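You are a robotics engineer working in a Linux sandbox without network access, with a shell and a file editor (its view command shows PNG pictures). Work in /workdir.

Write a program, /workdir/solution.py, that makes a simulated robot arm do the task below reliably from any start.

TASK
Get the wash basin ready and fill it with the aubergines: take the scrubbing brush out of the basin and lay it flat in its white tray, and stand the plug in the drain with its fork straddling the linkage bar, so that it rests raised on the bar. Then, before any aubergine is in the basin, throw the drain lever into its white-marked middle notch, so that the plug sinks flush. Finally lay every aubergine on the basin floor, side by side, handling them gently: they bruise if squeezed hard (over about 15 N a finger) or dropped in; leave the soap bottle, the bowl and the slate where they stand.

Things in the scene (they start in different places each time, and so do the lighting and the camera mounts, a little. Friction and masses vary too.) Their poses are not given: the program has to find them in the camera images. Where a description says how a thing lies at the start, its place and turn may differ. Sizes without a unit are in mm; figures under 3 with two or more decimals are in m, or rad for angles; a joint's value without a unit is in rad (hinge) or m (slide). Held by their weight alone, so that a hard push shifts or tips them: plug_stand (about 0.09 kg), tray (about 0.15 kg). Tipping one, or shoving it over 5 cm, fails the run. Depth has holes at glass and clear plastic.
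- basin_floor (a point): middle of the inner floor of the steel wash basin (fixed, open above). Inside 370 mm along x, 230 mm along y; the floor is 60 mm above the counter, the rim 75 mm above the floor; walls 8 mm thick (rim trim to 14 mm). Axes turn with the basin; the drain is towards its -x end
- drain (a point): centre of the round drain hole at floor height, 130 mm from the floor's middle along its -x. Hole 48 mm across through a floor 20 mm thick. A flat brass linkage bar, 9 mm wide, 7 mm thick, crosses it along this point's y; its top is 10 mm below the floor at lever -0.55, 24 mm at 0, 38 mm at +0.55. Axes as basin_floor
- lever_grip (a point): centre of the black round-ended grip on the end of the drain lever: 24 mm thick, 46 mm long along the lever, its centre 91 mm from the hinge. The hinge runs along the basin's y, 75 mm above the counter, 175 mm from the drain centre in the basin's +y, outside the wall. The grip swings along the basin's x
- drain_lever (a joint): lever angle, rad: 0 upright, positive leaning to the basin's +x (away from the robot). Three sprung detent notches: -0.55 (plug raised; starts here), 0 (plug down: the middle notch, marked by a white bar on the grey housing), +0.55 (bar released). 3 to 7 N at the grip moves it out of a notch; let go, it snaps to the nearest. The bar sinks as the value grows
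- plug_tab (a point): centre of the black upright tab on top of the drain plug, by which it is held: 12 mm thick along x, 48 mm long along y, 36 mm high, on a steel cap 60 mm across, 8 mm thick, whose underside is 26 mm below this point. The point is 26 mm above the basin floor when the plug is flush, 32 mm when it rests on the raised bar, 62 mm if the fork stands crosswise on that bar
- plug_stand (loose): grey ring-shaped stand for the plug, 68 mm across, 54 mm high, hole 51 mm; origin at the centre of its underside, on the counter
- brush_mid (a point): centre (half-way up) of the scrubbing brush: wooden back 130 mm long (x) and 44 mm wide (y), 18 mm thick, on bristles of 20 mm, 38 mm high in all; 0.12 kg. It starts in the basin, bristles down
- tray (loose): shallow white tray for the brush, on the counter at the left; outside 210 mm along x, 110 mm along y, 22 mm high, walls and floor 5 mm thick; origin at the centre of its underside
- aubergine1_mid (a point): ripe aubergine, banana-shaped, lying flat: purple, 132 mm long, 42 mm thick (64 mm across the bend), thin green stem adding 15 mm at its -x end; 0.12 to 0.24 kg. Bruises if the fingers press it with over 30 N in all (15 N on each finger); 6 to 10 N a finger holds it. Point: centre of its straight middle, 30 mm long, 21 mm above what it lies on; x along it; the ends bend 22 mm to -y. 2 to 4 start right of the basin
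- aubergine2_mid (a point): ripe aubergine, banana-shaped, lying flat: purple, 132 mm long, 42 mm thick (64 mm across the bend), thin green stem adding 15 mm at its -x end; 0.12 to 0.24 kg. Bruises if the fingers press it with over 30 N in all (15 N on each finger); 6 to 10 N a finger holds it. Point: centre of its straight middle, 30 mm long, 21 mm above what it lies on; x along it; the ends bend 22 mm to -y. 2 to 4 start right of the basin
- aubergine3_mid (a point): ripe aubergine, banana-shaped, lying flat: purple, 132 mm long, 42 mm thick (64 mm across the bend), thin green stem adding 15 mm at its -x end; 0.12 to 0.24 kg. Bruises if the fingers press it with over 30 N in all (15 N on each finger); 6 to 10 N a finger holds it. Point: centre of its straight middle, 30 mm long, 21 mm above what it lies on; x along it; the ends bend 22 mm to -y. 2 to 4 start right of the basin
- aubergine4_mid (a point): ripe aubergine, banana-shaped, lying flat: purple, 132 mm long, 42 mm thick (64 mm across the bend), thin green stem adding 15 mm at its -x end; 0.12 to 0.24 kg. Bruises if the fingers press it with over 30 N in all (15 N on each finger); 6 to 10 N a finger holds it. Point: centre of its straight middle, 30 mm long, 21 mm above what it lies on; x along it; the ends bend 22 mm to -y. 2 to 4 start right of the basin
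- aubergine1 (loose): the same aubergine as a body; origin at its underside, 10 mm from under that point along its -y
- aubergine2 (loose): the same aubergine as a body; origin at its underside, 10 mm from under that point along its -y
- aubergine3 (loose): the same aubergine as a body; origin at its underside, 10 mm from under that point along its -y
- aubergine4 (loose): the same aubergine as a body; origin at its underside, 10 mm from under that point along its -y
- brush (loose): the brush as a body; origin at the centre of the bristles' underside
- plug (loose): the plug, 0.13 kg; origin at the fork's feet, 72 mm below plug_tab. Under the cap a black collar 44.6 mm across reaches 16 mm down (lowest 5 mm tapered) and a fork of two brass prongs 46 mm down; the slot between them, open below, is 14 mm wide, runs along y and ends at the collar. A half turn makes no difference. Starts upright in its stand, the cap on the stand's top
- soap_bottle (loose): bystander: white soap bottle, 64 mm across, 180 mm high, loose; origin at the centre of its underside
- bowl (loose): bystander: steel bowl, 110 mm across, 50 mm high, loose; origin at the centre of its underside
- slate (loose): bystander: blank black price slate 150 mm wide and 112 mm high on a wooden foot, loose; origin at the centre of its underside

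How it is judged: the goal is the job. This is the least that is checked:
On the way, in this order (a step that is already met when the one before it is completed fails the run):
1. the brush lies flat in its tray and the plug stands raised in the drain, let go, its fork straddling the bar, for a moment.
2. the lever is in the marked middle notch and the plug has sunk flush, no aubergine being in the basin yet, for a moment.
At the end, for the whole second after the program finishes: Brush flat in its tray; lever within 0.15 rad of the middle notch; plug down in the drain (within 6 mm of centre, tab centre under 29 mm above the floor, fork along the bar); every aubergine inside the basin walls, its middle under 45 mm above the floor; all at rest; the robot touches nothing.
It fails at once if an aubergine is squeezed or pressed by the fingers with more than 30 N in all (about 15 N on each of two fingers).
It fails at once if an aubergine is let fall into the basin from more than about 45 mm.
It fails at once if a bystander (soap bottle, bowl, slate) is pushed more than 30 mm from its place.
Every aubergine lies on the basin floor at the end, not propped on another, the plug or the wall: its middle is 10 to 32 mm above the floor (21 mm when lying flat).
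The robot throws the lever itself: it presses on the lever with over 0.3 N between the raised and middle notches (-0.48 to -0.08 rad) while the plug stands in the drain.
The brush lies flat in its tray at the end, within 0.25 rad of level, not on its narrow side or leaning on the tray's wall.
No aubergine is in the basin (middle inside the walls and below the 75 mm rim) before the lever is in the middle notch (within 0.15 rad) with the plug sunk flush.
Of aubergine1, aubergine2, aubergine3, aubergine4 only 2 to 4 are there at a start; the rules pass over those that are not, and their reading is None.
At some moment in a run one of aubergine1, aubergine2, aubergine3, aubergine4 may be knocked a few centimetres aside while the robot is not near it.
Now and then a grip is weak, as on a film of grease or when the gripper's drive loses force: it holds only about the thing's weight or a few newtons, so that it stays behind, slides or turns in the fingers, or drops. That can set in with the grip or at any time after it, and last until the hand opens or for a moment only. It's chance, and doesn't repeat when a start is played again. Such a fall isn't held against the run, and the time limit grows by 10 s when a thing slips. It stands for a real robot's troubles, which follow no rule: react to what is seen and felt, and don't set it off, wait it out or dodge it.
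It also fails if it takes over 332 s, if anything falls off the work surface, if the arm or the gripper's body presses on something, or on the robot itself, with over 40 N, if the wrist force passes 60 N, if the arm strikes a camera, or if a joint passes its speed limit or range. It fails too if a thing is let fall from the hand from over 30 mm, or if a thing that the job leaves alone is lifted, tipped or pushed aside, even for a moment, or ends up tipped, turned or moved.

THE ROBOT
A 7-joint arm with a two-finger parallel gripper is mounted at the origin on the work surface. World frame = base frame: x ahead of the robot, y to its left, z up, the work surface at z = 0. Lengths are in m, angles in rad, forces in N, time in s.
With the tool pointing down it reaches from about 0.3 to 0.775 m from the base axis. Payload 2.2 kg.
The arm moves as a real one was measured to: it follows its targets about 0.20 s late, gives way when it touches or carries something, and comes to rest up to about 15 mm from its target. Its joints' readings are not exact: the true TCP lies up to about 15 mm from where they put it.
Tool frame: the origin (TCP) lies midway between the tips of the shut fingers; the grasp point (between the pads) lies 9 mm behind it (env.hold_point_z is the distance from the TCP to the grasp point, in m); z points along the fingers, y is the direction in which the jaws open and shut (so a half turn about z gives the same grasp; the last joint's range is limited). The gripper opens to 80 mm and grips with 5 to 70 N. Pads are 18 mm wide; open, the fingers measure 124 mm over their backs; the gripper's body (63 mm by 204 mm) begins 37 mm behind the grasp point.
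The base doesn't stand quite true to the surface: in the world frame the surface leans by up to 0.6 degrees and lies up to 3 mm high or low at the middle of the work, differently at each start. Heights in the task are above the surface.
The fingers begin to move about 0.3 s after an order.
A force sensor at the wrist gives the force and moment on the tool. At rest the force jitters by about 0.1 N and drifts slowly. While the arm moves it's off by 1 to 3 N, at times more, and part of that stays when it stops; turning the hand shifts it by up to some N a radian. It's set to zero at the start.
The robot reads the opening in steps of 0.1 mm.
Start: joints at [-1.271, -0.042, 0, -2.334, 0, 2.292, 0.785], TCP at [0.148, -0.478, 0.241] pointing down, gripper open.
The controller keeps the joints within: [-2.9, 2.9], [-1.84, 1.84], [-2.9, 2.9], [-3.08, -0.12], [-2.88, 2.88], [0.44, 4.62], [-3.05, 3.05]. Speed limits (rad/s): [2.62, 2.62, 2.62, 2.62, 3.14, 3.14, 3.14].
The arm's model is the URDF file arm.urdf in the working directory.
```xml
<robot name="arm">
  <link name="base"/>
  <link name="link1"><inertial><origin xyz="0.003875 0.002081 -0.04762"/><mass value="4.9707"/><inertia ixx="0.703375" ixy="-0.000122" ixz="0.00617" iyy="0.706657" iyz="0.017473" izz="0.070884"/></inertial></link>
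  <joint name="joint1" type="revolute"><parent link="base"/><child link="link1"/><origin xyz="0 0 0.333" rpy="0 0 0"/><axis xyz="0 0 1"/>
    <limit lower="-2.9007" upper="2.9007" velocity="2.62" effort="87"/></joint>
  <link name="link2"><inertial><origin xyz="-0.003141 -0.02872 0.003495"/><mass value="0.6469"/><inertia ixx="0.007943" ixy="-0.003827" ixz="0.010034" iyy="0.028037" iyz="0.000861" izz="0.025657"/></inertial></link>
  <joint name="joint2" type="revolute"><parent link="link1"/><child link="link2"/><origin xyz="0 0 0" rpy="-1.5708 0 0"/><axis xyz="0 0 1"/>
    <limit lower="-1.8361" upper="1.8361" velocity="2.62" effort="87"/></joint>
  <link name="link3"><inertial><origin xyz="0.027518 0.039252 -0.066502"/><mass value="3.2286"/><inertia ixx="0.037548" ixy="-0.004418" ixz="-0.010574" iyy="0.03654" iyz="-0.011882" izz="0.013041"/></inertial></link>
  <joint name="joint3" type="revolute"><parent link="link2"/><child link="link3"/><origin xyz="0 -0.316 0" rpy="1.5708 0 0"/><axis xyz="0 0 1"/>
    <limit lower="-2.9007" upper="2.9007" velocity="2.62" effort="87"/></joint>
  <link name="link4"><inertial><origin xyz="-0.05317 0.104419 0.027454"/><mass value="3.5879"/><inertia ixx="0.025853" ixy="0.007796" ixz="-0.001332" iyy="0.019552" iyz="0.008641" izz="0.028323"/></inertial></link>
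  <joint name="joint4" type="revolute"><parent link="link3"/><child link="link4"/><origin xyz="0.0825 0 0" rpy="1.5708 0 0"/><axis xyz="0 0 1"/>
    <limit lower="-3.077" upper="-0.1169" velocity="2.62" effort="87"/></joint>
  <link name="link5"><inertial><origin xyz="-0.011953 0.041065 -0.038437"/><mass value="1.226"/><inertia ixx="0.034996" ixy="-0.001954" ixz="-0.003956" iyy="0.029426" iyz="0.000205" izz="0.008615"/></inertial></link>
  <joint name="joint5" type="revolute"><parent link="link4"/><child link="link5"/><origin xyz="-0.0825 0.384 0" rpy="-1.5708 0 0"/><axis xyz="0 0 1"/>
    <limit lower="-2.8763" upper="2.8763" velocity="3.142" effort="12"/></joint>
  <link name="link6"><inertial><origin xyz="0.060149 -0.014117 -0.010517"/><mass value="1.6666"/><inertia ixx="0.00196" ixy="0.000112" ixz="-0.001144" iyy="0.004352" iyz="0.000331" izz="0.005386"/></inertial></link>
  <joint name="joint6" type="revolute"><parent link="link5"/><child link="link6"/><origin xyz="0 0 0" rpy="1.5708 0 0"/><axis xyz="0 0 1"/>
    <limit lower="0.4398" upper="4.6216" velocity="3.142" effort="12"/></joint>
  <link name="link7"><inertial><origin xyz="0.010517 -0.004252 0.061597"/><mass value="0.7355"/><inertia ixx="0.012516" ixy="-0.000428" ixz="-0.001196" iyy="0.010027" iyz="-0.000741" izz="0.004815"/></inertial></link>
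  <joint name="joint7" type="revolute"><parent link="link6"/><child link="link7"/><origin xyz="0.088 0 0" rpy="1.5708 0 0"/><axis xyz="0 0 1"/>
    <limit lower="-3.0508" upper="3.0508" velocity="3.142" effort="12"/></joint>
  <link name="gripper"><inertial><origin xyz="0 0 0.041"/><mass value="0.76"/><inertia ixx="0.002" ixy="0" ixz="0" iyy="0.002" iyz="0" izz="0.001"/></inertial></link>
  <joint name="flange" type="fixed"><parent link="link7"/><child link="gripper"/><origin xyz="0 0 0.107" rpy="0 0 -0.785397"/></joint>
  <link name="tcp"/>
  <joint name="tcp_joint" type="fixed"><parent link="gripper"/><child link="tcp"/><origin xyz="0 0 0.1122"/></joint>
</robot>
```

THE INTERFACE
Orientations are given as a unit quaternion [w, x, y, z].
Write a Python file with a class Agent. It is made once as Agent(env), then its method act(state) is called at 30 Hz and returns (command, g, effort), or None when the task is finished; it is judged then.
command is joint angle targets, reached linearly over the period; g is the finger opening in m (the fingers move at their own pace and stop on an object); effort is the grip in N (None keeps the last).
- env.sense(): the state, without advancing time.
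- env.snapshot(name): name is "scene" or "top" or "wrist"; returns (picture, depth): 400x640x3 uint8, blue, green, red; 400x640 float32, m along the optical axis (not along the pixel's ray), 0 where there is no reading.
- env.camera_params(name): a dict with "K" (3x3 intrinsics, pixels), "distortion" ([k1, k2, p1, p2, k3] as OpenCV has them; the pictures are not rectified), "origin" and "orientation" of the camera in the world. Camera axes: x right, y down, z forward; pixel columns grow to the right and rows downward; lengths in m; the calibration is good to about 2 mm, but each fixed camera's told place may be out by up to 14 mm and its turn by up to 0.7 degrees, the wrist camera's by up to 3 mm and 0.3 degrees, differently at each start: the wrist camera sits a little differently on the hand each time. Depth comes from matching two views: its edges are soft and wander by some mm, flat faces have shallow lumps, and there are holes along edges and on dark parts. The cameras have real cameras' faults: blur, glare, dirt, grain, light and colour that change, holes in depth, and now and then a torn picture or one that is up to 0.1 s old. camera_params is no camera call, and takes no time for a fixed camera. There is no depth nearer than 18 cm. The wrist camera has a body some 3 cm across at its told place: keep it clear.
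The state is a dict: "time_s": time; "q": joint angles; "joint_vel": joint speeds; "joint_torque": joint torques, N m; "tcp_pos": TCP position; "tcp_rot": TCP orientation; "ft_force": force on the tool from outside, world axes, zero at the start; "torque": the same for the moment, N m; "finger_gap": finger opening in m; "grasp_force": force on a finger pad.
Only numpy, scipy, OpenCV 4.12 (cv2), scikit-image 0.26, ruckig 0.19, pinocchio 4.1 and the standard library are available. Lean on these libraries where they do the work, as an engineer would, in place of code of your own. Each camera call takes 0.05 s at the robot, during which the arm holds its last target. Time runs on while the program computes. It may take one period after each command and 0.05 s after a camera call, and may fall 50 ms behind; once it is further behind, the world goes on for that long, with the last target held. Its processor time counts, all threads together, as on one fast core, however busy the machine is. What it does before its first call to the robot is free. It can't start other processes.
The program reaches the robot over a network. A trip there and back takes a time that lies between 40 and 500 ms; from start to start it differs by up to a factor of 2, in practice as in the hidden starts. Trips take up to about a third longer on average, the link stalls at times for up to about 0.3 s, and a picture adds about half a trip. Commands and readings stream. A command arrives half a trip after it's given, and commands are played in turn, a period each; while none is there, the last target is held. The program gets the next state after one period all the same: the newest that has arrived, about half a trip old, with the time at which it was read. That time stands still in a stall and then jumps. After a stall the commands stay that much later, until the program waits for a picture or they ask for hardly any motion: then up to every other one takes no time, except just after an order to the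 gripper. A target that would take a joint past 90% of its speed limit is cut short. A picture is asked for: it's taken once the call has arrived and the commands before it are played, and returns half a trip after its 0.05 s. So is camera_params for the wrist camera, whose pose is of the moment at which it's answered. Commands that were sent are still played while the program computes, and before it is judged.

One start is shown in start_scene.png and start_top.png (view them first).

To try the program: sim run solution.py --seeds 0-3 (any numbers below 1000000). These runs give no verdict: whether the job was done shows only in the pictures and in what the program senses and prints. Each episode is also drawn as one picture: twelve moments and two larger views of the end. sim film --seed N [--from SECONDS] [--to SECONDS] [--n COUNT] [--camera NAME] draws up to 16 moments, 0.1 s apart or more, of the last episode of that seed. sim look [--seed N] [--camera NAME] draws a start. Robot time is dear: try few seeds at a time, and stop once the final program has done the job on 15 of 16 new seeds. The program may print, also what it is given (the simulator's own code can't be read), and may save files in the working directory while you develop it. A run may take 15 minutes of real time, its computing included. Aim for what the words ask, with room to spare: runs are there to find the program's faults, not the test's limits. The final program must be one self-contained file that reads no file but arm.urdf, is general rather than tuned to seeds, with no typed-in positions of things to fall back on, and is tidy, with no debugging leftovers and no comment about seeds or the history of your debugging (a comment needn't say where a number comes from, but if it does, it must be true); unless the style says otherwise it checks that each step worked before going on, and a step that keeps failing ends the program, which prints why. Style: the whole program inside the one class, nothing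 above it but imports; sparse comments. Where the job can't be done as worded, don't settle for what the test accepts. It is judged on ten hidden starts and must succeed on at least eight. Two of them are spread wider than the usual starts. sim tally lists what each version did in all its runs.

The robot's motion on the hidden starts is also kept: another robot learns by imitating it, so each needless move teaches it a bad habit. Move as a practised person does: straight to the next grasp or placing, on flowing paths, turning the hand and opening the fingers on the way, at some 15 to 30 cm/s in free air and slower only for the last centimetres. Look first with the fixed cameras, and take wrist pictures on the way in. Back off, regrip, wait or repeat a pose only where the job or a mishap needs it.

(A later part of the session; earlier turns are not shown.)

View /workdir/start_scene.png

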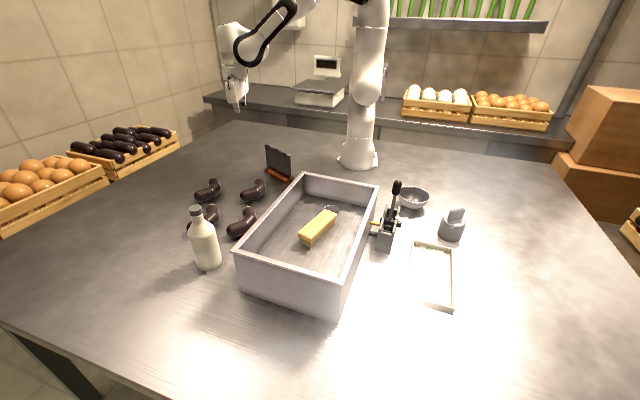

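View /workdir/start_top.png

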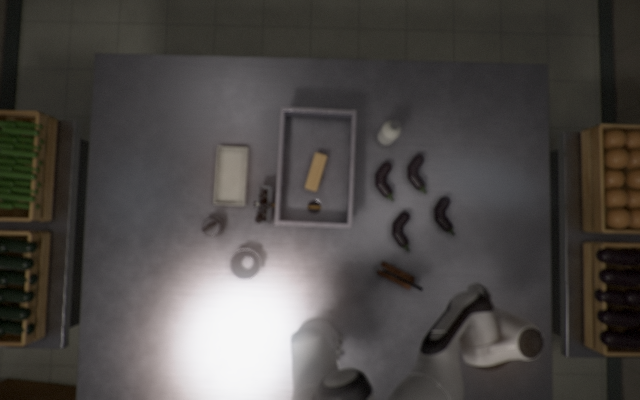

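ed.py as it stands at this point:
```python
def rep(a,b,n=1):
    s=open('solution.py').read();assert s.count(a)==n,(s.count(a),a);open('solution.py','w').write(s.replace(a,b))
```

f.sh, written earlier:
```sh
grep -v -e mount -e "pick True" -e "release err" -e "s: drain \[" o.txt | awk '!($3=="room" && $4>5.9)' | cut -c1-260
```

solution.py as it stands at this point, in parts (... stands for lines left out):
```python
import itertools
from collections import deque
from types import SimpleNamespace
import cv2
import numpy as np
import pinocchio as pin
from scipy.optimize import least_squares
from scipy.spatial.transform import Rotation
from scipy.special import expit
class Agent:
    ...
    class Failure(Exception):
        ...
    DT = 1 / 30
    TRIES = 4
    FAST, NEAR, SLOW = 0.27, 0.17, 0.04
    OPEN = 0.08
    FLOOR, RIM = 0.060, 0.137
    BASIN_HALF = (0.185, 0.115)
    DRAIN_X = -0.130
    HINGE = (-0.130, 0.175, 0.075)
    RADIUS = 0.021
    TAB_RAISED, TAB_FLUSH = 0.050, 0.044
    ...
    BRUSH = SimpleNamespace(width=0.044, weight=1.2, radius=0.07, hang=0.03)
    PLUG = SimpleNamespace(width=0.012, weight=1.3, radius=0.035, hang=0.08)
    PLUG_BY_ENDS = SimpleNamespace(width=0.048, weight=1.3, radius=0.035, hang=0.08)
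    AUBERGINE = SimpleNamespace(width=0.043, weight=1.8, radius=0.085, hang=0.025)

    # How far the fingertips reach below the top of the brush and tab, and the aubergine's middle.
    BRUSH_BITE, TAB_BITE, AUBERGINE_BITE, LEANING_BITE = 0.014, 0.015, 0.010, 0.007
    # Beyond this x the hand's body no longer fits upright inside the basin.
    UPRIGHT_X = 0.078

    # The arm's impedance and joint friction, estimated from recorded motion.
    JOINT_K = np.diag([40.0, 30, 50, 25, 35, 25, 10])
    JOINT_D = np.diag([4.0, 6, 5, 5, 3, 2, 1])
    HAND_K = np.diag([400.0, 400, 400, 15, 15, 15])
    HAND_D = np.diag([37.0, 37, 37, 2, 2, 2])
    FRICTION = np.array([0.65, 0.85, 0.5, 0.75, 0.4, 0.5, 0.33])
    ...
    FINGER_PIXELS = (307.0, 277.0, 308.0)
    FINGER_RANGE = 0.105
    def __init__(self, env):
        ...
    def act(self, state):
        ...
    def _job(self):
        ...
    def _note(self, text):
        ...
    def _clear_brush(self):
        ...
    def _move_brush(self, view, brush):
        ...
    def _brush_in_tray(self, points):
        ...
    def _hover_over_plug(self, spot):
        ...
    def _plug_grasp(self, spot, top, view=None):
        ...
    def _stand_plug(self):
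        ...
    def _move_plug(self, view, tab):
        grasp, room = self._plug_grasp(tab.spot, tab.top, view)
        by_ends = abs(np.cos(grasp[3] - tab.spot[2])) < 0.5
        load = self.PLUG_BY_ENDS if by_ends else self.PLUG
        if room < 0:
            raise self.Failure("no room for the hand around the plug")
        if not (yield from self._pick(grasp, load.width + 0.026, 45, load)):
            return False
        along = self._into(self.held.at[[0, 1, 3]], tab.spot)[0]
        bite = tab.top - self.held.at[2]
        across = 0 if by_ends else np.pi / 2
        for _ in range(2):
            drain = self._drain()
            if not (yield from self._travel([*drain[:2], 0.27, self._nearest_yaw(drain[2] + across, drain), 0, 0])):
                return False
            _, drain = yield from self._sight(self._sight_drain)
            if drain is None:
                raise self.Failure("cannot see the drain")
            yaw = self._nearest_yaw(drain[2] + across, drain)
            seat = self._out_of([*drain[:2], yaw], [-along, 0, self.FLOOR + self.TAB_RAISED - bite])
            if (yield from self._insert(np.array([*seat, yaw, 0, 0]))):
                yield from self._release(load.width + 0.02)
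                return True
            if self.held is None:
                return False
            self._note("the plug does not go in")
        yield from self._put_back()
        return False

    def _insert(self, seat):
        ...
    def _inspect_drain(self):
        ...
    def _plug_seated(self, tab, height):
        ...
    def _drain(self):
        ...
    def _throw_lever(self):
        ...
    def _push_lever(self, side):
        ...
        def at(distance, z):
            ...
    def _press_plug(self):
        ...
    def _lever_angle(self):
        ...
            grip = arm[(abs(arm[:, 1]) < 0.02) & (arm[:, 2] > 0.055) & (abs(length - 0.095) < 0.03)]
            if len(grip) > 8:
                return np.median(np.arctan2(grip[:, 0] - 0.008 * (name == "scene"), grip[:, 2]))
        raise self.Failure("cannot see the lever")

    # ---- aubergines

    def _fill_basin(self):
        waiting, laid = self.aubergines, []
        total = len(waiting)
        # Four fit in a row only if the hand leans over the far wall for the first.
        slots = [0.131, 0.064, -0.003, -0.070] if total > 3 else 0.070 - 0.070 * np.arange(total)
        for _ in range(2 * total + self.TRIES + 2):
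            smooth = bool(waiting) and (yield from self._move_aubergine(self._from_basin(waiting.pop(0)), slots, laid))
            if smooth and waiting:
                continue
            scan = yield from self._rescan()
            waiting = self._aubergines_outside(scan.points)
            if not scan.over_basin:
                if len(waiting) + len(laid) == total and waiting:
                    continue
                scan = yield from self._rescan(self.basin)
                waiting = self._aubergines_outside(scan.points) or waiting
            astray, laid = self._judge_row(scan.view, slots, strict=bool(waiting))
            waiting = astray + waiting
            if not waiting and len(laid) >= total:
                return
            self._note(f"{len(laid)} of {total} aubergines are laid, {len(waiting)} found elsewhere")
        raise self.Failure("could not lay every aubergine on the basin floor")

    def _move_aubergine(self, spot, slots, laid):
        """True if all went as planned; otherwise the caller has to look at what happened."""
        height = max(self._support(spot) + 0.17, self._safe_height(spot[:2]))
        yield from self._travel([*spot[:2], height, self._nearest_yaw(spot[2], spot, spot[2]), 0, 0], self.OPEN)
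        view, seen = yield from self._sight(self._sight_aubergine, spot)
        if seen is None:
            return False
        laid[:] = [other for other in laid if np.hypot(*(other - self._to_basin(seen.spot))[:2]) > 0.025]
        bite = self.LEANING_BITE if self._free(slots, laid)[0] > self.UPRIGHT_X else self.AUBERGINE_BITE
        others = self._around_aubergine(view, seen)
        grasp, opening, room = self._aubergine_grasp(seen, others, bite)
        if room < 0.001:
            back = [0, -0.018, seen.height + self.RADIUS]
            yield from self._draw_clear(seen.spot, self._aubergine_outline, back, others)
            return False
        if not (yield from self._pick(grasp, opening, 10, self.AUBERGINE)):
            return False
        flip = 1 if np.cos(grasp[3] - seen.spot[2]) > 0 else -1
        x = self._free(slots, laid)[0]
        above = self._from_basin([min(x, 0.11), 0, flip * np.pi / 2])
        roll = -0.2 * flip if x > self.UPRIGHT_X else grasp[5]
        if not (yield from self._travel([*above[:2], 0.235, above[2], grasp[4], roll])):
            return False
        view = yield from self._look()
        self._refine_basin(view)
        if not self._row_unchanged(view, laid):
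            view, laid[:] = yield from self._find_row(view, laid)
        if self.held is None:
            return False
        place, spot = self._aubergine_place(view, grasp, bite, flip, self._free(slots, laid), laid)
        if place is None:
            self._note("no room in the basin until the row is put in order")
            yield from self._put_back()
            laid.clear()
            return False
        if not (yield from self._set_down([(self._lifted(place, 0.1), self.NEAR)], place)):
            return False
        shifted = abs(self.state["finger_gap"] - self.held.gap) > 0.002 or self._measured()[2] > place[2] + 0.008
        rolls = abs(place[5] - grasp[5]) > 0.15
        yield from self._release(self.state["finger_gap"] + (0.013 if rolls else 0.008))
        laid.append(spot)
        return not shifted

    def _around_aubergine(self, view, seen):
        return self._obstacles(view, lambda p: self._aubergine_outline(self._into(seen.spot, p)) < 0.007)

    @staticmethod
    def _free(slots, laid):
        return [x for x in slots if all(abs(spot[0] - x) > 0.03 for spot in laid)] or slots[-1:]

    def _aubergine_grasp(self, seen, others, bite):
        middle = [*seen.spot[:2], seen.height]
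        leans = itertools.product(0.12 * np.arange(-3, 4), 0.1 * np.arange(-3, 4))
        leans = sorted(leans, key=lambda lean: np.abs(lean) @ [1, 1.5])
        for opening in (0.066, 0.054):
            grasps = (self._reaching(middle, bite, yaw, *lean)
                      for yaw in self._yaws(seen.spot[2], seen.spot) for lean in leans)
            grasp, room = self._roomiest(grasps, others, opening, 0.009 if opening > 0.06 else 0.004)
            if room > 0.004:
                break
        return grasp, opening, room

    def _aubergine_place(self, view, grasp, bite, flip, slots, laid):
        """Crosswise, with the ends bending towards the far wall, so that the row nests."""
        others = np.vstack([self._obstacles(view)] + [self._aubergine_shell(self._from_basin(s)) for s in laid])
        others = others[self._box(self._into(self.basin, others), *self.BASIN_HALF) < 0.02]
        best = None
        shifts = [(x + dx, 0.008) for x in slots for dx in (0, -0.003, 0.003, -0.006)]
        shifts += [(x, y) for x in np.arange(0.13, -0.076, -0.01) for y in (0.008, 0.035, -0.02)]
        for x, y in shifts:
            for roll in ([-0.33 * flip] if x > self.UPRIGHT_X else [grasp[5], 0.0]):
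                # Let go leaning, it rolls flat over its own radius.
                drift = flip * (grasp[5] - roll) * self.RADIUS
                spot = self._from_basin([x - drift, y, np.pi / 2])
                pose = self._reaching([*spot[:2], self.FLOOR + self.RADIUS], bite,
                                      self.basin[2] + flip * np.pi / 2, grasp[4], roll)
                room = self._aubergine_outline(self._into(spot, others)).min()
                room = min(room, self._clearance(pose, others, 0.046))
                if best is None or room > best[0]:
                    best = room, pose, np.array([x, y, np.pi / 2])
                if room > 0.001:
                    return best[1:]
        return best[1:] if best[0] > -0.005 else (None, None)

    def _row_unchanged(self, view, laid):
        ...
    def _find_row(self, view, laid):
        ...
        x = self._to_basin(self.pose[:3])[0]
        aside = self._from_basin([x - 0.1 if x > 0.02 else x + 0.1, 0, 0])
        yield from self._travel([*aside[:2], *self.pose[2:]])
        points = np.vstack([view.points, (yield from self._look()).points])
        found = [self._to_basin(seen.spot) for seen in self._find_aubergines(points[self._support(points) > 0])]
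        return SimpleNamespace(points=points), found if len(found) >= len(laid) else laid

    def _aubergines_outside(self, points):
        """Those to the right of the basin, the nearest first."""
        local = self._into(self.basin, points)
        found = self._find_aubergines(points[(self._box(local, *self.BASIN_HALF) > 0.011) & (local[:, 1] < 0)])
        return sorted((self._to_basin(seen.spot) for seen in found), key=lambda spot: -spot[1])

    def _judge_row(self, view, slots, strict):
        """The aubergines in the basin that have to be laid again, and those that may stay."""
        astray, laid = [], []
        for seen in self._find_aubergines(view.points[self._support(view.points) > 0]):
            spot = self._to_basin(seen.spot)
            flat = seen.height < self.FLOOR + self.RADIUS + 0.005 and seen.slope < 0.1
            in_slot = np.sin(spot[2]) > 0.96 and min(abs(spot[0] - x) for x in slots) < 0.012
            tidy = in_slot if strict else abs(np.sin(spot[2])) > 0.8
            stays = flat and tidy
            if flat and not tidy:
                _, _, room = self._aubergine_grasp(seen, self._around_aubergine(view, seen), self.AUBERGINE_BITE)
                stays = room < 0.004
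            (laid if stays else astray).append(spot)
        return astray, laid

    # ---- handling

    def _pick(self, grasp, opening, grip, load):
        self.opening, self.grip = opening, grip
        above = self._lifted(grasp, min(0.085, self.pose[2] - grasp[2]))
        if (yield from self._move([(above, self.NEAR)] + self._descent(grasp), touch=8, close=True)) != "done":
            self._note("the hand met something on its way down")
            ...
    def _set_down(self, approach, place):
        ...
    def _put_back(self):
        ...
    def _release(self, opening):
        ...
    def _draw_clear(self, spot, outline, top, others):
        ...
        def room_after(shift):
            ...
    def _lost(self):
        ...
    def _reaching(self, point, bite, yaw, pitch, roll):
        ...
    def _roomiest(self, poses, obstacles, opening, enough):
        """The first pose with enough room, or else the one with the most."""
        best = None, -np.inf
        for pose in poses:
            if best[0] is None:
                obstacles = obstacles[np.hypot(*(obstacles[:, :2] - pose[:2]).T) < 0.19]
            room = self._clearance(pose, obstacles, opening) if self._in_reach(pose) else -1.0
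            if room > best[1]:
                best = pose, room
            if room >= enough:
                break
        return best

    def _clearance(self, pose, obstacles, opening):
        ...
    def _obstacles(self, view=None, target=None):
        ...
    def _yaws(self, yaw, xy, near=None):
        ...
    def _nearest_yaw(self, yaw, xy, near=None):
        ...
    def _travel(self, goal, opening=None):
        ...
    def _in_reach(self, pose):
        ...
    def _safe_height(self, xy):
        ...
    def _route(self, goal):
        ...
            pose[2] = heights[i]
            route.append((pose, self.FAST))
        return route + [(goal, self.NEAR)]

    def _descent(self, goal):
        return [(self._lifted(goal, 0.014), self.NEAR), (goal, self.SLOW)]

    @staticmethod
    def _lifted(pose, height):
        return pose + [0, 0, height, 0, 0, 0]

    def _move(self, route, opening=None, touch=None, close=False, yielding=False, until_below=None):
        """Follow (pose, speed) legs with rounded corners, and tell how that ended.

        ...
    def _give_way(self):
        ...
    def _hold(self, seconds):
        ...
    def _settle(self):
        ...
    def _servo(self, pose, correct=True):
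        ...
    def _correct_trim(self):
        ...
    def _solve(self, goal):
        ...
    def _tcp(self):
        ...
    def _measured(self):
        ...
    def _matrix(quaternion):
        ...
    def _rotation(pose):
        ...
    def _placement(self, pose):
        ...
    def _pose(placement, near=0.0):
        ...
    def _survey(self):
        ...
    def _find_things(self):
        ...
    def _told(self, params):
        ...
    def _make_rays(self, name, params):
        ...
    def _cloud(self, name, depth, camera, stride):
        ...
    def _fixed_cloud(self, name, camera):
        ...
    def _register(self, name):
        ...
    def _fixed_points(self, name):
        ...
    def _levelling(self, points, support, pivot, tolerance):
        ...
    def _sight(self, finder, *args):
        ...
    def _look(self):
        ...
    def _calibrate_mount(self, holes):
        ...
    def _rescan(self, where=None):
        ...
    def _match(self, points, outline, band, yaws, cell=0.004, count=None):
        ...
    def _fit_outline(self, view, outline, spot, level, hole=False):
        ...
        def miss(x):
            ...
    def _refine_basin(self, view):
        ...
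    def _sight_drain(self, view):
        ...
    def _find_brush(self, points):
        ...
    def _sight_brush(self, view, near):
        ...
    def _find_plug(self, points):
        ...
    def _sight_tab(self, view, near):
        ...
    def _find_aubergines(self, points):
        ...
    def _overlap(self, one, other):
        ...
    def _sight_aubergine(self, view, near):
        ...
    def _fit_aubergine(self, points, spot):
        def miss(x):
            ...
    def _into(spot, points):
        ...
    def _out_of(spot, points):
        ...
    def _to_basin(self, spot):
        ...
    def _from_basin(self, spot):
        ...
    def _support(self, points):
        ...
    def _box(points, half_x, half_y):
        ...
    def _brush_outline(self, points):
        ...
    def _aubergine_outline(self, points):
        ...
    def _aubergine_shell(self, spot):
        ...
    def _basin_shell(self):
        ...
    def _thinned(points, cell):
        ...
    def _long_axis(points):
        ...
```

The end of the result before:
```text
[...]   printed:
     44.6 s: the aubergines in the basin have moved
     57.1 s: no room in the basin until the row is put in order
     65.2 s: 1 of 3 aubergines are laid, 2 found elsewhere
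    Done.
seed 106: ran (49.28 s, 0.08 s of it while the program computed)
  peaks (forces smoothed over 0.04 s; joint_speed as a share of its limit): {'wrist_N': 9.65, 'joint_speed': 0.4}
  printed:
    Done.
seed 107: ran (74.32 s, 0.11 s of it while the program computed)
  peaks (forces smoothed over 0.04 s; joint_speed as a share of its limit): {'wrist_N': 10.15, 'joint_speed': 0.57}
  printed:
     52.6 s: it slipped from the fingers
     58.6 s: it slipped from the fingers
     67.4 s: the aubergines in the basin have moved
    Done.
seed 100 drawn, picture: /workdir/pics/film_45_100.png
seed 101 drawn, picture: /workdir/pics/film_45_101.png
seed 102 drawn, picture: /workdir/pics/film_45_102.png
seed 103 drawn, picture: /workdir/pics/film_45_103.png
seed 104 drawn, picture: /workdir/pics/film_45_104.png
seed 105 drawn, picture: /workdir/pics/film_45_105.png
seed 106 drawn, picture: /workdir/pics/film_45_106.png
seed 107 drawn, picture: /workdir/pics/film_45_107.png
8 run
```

```bash
cd /workdir; cat > ends.py <<'E'
import cv2,numpy as np,sys
T=[]
for f in sys.argv[1:]:
    I=cv2.imread(f)[675:];I=cv2.resize(np.hstack([I[:,:600],cv2.resize(I[90:300,730:1080],(750,450))]),None,fx=.7,fy=.7,interpolation=cv2.INTER_AREA);cv2.putText(I,f[-7:-4],(5,50),0,1,(0,0,255),2);T.append(I)
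cv2.imwrite('a.png',np.vstack([np.hstack(T[i:i+2]) for i in range(0,len(T),2)]))
E
python3 ends.py pics/film_45_10?.png; sim film --seed 105 --from 43 --to 88 --n 16 --camera wrist; sim film --seed 100 --from 27.5 --to 40 --n 12; sim tally | tail -3
```

View /workdir/a.png

```text
picture: /workdir/pics/part_0_105.png
picture: /workdir/pics/part_1_100.png
version 15, dev.py: 1 runs, on seeds 15; peak wrist force 10 N, highest fall 0 mm, largest shift of a thing to be left alone 0 mm
version 16, dev.py: 1 runs, on seeds 16; peak wrist force 9 N, highest fall 0 mm, largest shift of a thing to be left alone 0 mm
version 17, solution.py as it stands: 8 runs, on seeds 100-107; peak wrist force 10 N, highest fall 0 mm, largest shift of a thing to be left alone 1 mm
```

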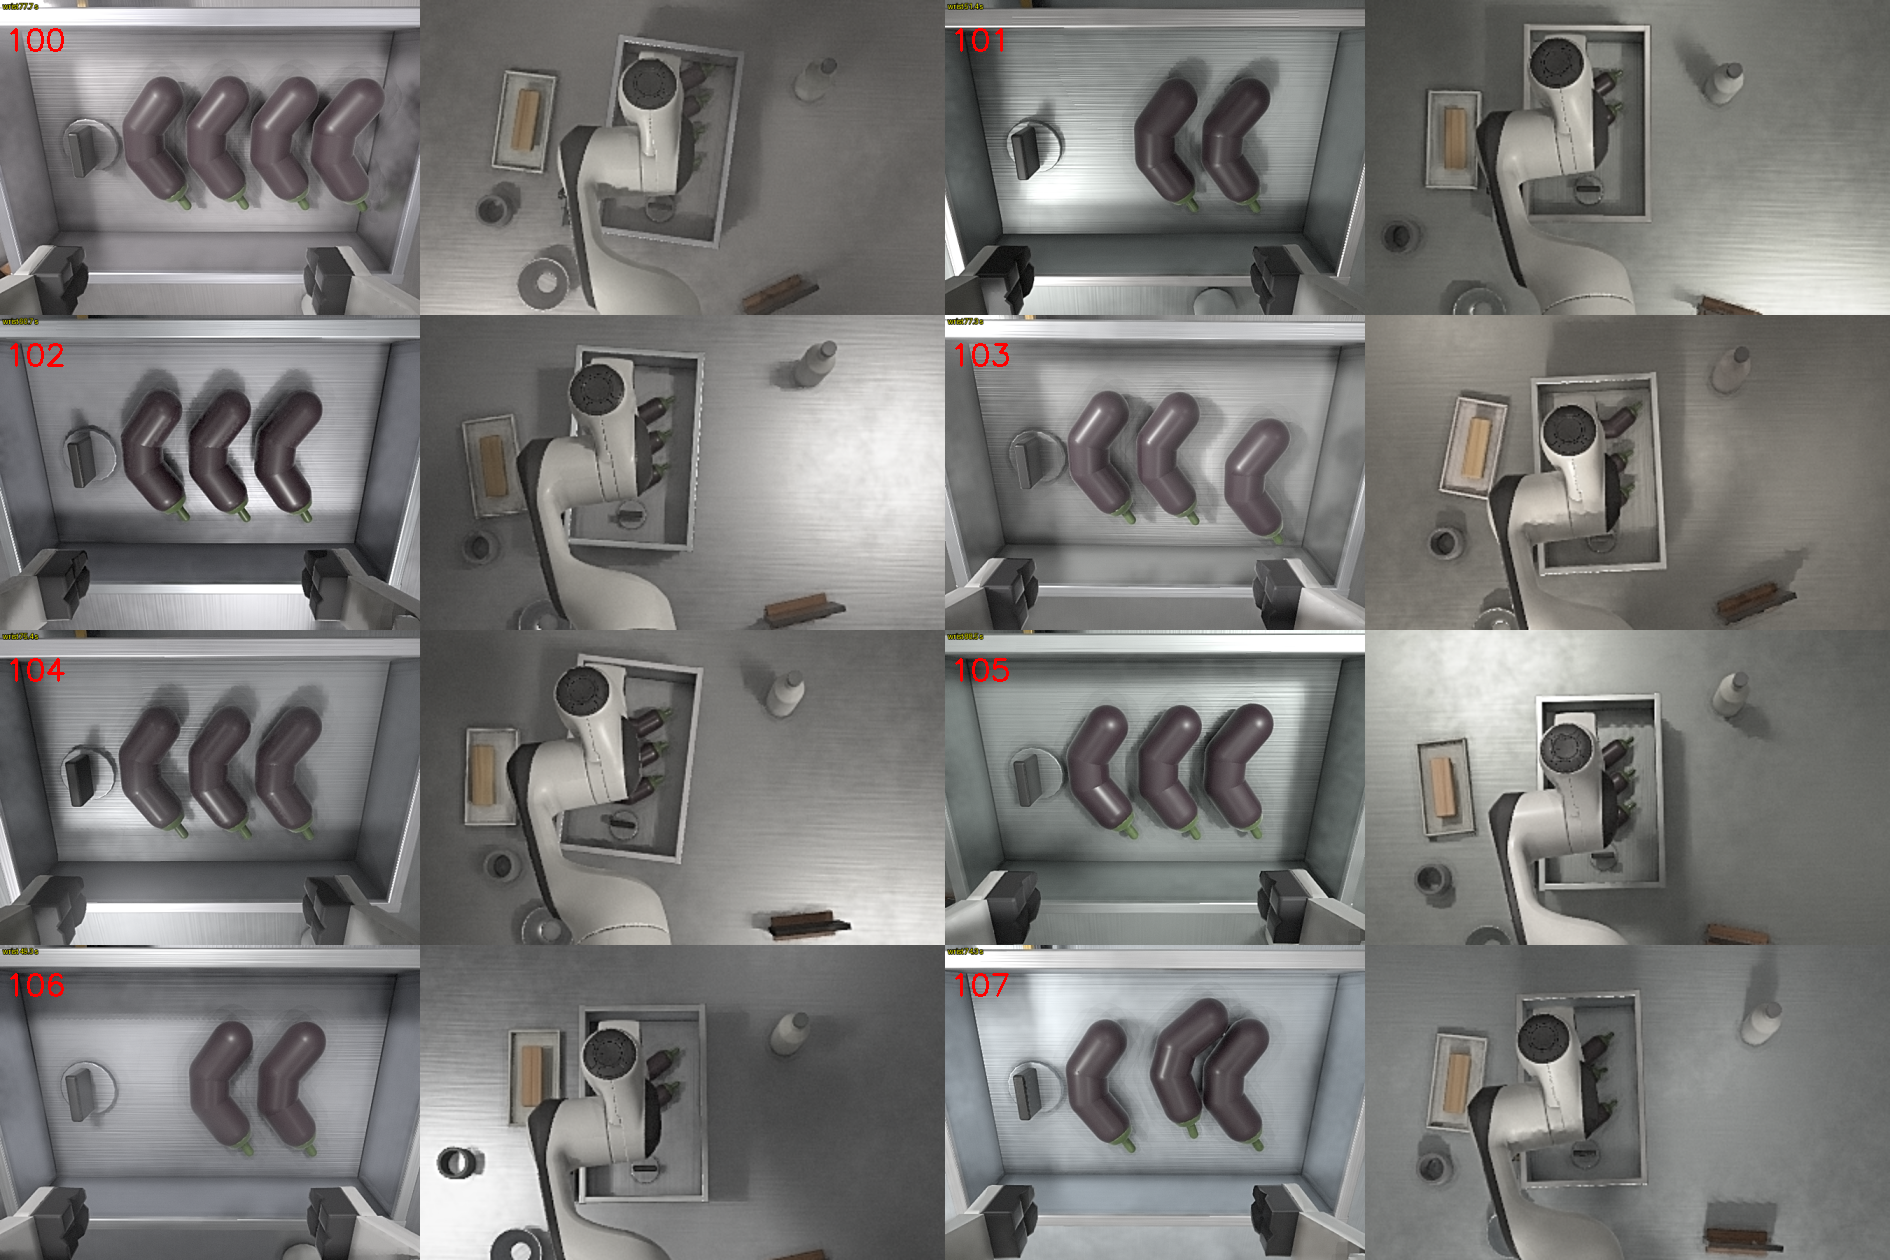

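View /workdir/pics/part_0_105.png

View /workdir/pics/part_1_100.png

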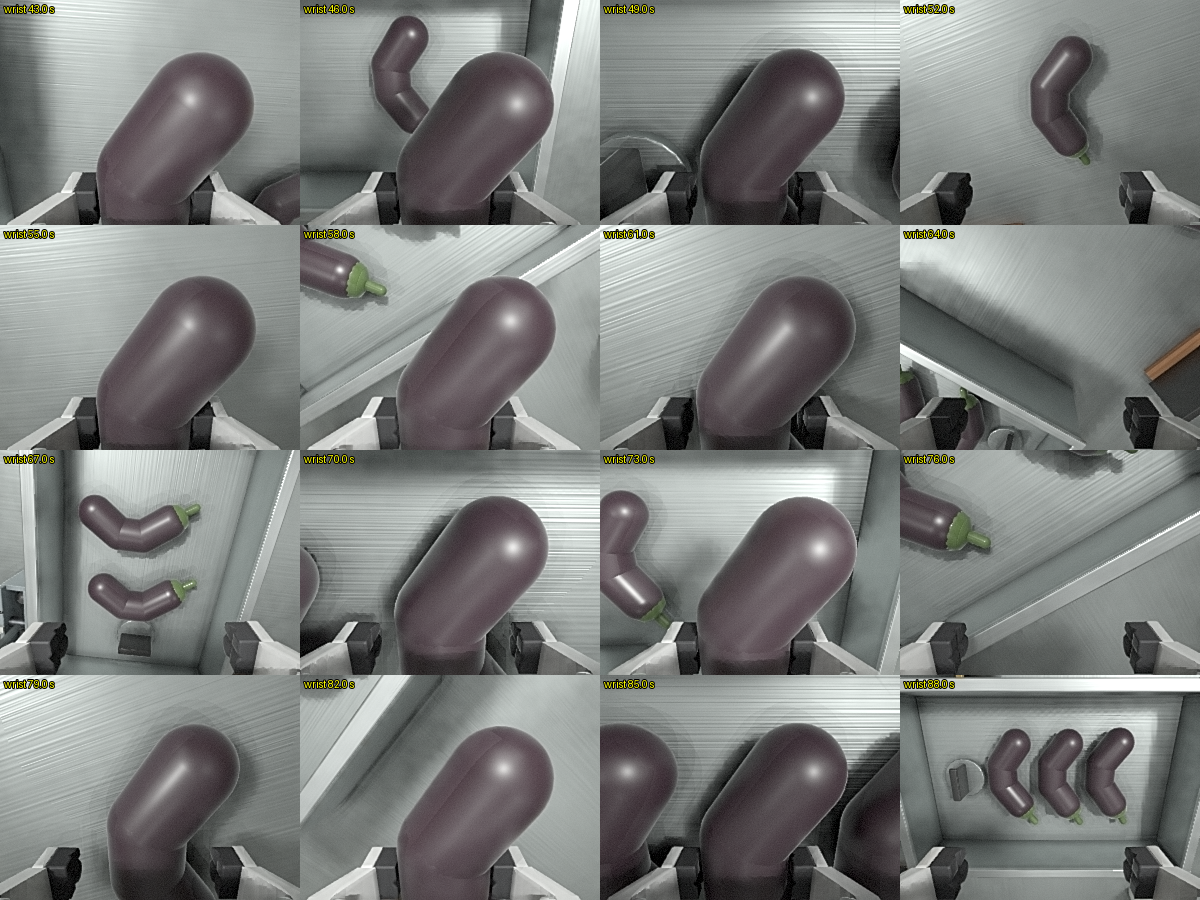

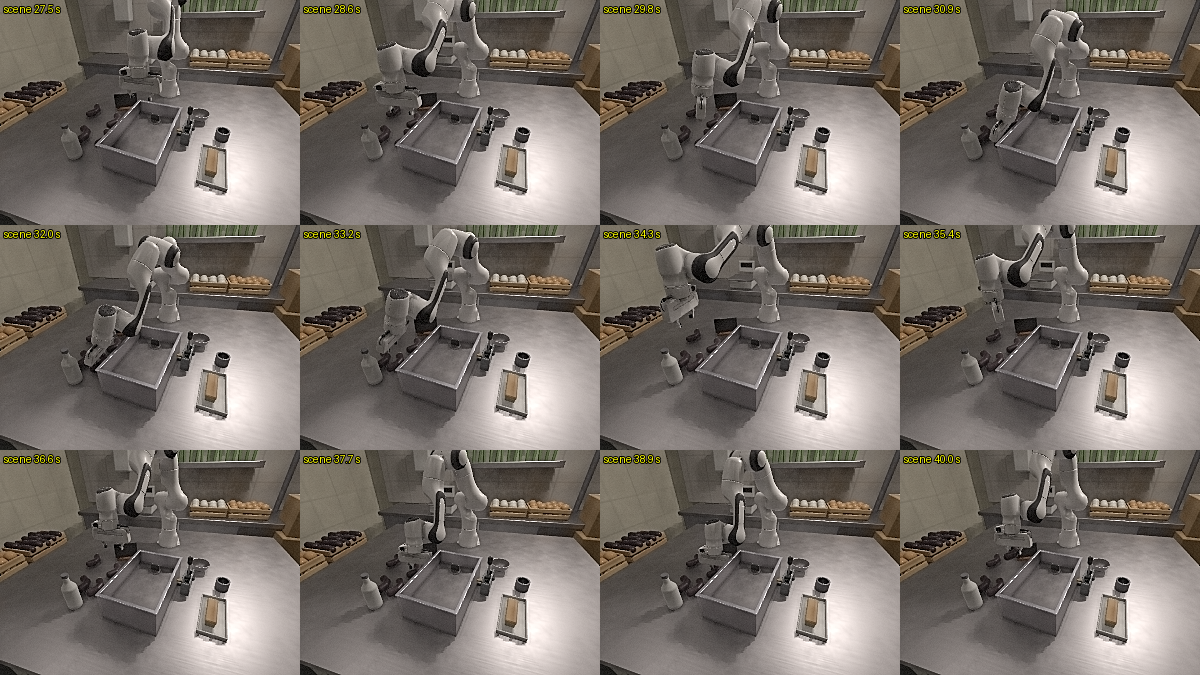

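```bash
cd /workdir; cp solution.py v17.py; cat > e10.py <<'E'
from ed import rep
s=open('solution.py').read()
def sec(a,b,new):
    global s
    i=s.index(a);j=s.index(b,i);s=s[:i]+new+s[j:]
sec('    def _fill_basin','    def _move_aubergine','''    def _fill_basin(self):
        waiting, laid = self.aubergines, []
        # Four fit in a row only if the hand leans over the far wall for the first.
        slots = [0.131, 0.064, -0.003, -0.070] if len(waiting) > 3 else [0.070, 0.0, -0.070][:len(waiting)]
        for _ in range(2 * len(slots) + self.TRIES + 2):
            smooth = waiting and (yield from self._move_aubergine(self._from_basin(waiting.pop(0)), slots, laid))
            if smooth and waiting:
                continue
            waiting, laid = yield from self._take_stock(slots, laid)
            if not waiting and len(laid) >= len(slots):
                return
            self._note(f"{len(laid)} of {len(slots)} aubergines are laid, {len(waiting)} found elsewhere")
        raise self.Failure("could not lay every aubergine on the basin floor")

    def _take_stock(self, slots, laid):
        """Which aubergines are still to be moved and which are laid, with room made for the rest."""
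        scan = yield from self._rescan()
        outside = self._aubergines_outside(scan.points)
        if not scan.over_basin:
            if outside and len(outside) + len(laid) == len(slots) and not self._crowded(laid, len(outside)):
                return outside, laid
            scan = yield from self._rescan(self.basin)
        astray, laid = self._judge_row(scan.view, bool(outside))
        if not astray and self._crowded(laid, len(outside)):
            yield from self._close_up_row(scan.view, laid, self._slot(slots, laid[1:]))
            astray, laid = self._judge_row((yield from self._rescan(self.basin)).view, True)
        return astray + outside, laid

    @staticmethod
    def _slot(slots, laid):
        return slots[min(len(laid), len(slots) - 1)]

    def _crowded(self, laid, to_come):
        return to_come > 0 and any(spot[0] < self.LAST_X + self.PITCH * to_come for spot in laid)

    def _close_up_row(self, view, laid, slot):
        """Cradle the back of the nearest aubergine with both fingers and push the row together."""
        self._note("pushing the row together")
        nearest = min(laid, key=lambda spot: spot[0])
        yaw = self._nearest_yaw(self.basin[2], self.basin)

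        def at(x):
            return np.array([*self._out_of(self.basin, [x, 0, self.FLOOR + 0.016]), yaw, 0, 0])

        starts = (at(x) for x in np.arange(nearest[0] - 0.034, -0.15, -0.004))
        start, room = self._roomiest(starts, self._obstacles(view), 0.058, 0.004)
        if room < 0:
            raise self.Failure("no room on the basin floor, and none to push the row together")
        self.opening = 0.058
        if (yield from self._move(self._route(self._lifted(start, 0.11)) + self._descent(start), touch=8)) == "done":
            yield from self._move([(at(slot - 0.016), 0.06)], touch=11, yielding=True)
            yield from self._move([(self._measured() - [0.008, 0, 0, 0, 0, 0], 0.06)], yielding=True)

''')
sec('    @staticmethod\n    def _free','    def _aubergine_grasp','')
sec('        shifts = [(x + dx','        for x, y in shifts','''        slot = self._slot(slots, laid)
        least = self.LAST_X + self.PITCH * max(len(slots) - len(laid) - 1, 0)
        shifts = itertools.product(slot + 0.003 * np.arange(-50, 50), (0.008, 0.03, -0.014))
        shifts = sorted((shift for shift in shifts if least - 0.004 < shift[0] < max(slot + 0.001, self.UPRIGHT_X)),
                        key=lambda shift: abs(shift[0] - slot) + abs(shift[1] - 0.008))
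''')
sec('    def _aubergines_outside','    # ---- handling','''    def _aubergines_outside(self, points):
        """Those to the right of the basin: the ones with room for the hand first, then the nearest."""
        local = self._into(self.basin, points)
        points = points[(self._box(local, *self.BASIN_HALF) > 0.011) & (local[:, 1] < 0)]
        view = SimpleNamespace(points=points[points[:, 2] > 0.025])
        found = sorted(self._find_aubergines(points), key=lambda seen: (not self._graspable(view, seen), -seen.spot[1]))
        return [self._to_basin(seen.spot) for seen in found]

    def _graspable(self, view, seen):
        return self._aubergine_grasp(seen, self._around_aubergine(view, seen), self.AUBERGINE_BITE)[2] > 0.004

    def _judge_row(self, view, must_nest):
        """The aubergines in the basin that have to be laid again, and those that may stay."""
        astray, laid = [], []
        for seen in self._find_aubergines(view.points[self._support(view.points) > 0]):
            spot = self._to_basin(seen.spot)
            flat = seen.height < self.FLOOR + self.RADIUS + 0.005 and seen.slope < 0.1
            tidy = (np.sin(spot[2]) if must_nest else abs(np.sin(spot[2]))) > 0.8
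            (laid if flat and (tidy or not self._graspable(view, seen)) else astray).append(spot)
        return astray, laid

''')
open('solution.py','w').write(s)
rep('''    # Beyond this x the hand's body no longer fits upright inside the basin.
    UPRIGHT_X = 0.078
''','''    # Between these x the hand's body fits upright in the basin; the pitch leaves room for a finger.
    LAST_X, UPRIGHT_X, PITCH = -0.073, 0.078, 0.063
''')
rep('''        bite = self.LEANING_BITE if self._free(slots, laid)[0] > self.UPRIGHT_X else self.AUBERGINE_BITE
''','''        x = self._slot(slots, laid)
        bite = self.LEANING_BITE if x > self.UPRIGHT_X else self.AUBERGINE_BITE
''')
rep("        x = self._free(slots, laid)[0]\n","")
rep("flip, self._free(slots, laid), laid)","flip, slots, laid)")
rep('''            yield from self._put_back()
            laid.clear()
''','''            yield from self._put_back()
            self.lost_at = self.lost_at if self.lost_at is not None else None
''')
rep("            self.lost_at = self.lost_at if self.lost_at is not None else None\n","")
rep("        best = None\n        slot","        best = -np.inf, None, None\n        slot")
rep("if best is None or room > best[0]:","if room > best[0]:")
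rep("best[0] > -0.005 else","best[0] > -0.003 else")
E
python3 e10.py; awk 'length>120{print FNR": "$0}' solution.py
cat > inj3.py <<'E'

Dev=Agent
class Agent(Dev):
    def _aubergine_place(s,view,grasp,bite,flip,slots,laid):
        place,spot=super()._aubergine_place(view,grasp,bite,flip,slots,laid)
        s.n=getattr(s,'n',0)+1
        if s.n in PLAN and place is not None:
            d=PLAN[s.n];place=place.copy();place[:2]+=s._out_of([0,0,s.basin[2]],[d[0],d[1],0])[:2];place[3]+=d[2];s._note('MISPLACE')
        return place,spot
    def _clear_brush(s):
        s.state=s.state;yield from super()._clear_brush()
E
t(){ (cat solution.py hook.py inj3.py; echo "$2") > dev.py; sim run dev.py --seeds $1 >o.txt; sh f.sh | grep -v -e "tab (" -e lever; }
t 1 "PLAN={1:(-.04,.02,.1)}"; t 7 "PLAN={3:(-.035,-.025,-.15)}"
```

```text
seed 1: ran (103.31 s, 0.57 s of it while the program computed)
  peaks (forces smoothed over 0.04 s; joint_speed as a share of its limit): {'wrist_N': 10.32, 'joint_speed': 0.56}
  printed:
     35.1 s: place [0.131  0.008  1.5708] [ 0.6977  0.1232  0.0744  1.6687  0.     -0.33  ]
     35.1 s: MISPLACE
     45.4 s: the aubergines in the basin have moved
     46.5 s: place None None
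     46.5 s: no room in the basin until the row is put in order
     54.0 s: sort ([], [array([0.0967, 0.0274, 1.697 ])])
     54.0 s: pushing the row together
     54.0 s: room 4.4 [0.6313 0.1072 0.076  0.095  0.     0.    ]
     61.5 s: sort ([], [array([0.1433, 0.0236, 1.5437])])
     61.5 s: 1 of 4 aubergines are laid, 3 found elsewhere
     66.7 s: it slipped from the fingers
     67.2 s: move lost
     68.6 s: room 3.4 [ 0.3519 -0.3467  0.0121 -0.0258 -0.36    0.3   ]
     68.6 s: room 2.1 [ 0.345  -0.3505  0.0117 -0.0258  0.36   -0.1   ]
     68.6 s: 1 of 4 aubergines are laid, 3 found elsewhere
     75.4 s: place [0.064  0.008  1.5708] [0.6356 0.1155 0.071  1.6651 0.     0.    ]
     86.7 s: place [-0.003   0.008   1.5708] [0.5693 0.1085 0.071  1.666  0.     0.    ]
     97.5 s: place [-0.07    0.008   1.5708] [0.5029 0.1019 0.071  1.6652 0.     0.    ]
    101.4 s: sort ([], [array([-0.0671,  0.007 ,  1.5824]), array([0.066 , 0.0066, 1.5828]), array([-0.0007,  0.0065,  1.5815]), array([0.1401, 0.0238, 1.5378])])
    Done.
    d/run224393346.pkl
seed 1 drawn, picture: /workdir/pics/film_46_1.png
1 run
seed 7: ran (85.83 s, 0.5 s of it while the program computed)
  peaks (forces smoothed over 0.04 s; joint_speed as a share of its limit): {'wrist_N': 15.19, 'joint_speed': 0.55}
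  printed:
      0.0 s: room 4.1 [ 0.6124 -0.2765  0.012  -0.2251 -0.12   -0.2   ]
      0.0 s: room 3.6 [ 0.3813 -0.2256  0.0111 -0.2936  0.12    0.    ]
      0.0 s: room -0.2 [ 0.3808 -0.2275  0.0113 -0.2936  0.12   -0.2   ]
      0.0 s: room 3.5 [ 0.3977 -0.4379  0.0129  0.2042 -0.36   -0.2   ]
      0.0 s: room 1.1 [ 0.3905 -0.4374  0.0128  0.2042  0.36    0.    ]
     34.1 s: place [0.131  0.008  1.5708] [ 0.716   0.0195  0.0744  1.4941  0.     -0.33  ]
     44.8 s: place [0.064  0.008  1.5708] [0.6539 0.0231 0.071  1.4932 0.     0.    ]
     54.6 s: place [-0.003   0.008   1.5708] [0.587  0.0277 0.071  1.4932 0.     0.    ]
     54.6 s: MISPLACE
     65.9 s: place [-0.07    0.008   1.5708] [0.5199 0.0326 0.071  1.4935 0.     0.    ]
     67.1 s: move touched
     67.1 s: something is in the way
     73.2 s: 3 of 4 aubergines are laid, 1 found elsewhere
     80.1 s: place [-0.07    0.008   1.5708] [0.5196 0.0323 0.071  1.4927 0.     0.    ]
     84.0 s: sort ([], [array([0.0674, 0.0076, 1.5652]), array([0.1346, 0.0072, 1.5771]), array([-0.0663,  0.0055,  1.5536]), array([-0.0049, -0.0161,  1.7106])])
    Done.
    d/run224494712.pkl
seed 7 drawn, picture: /workdir/pics/film_47_7.png
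1 run
```

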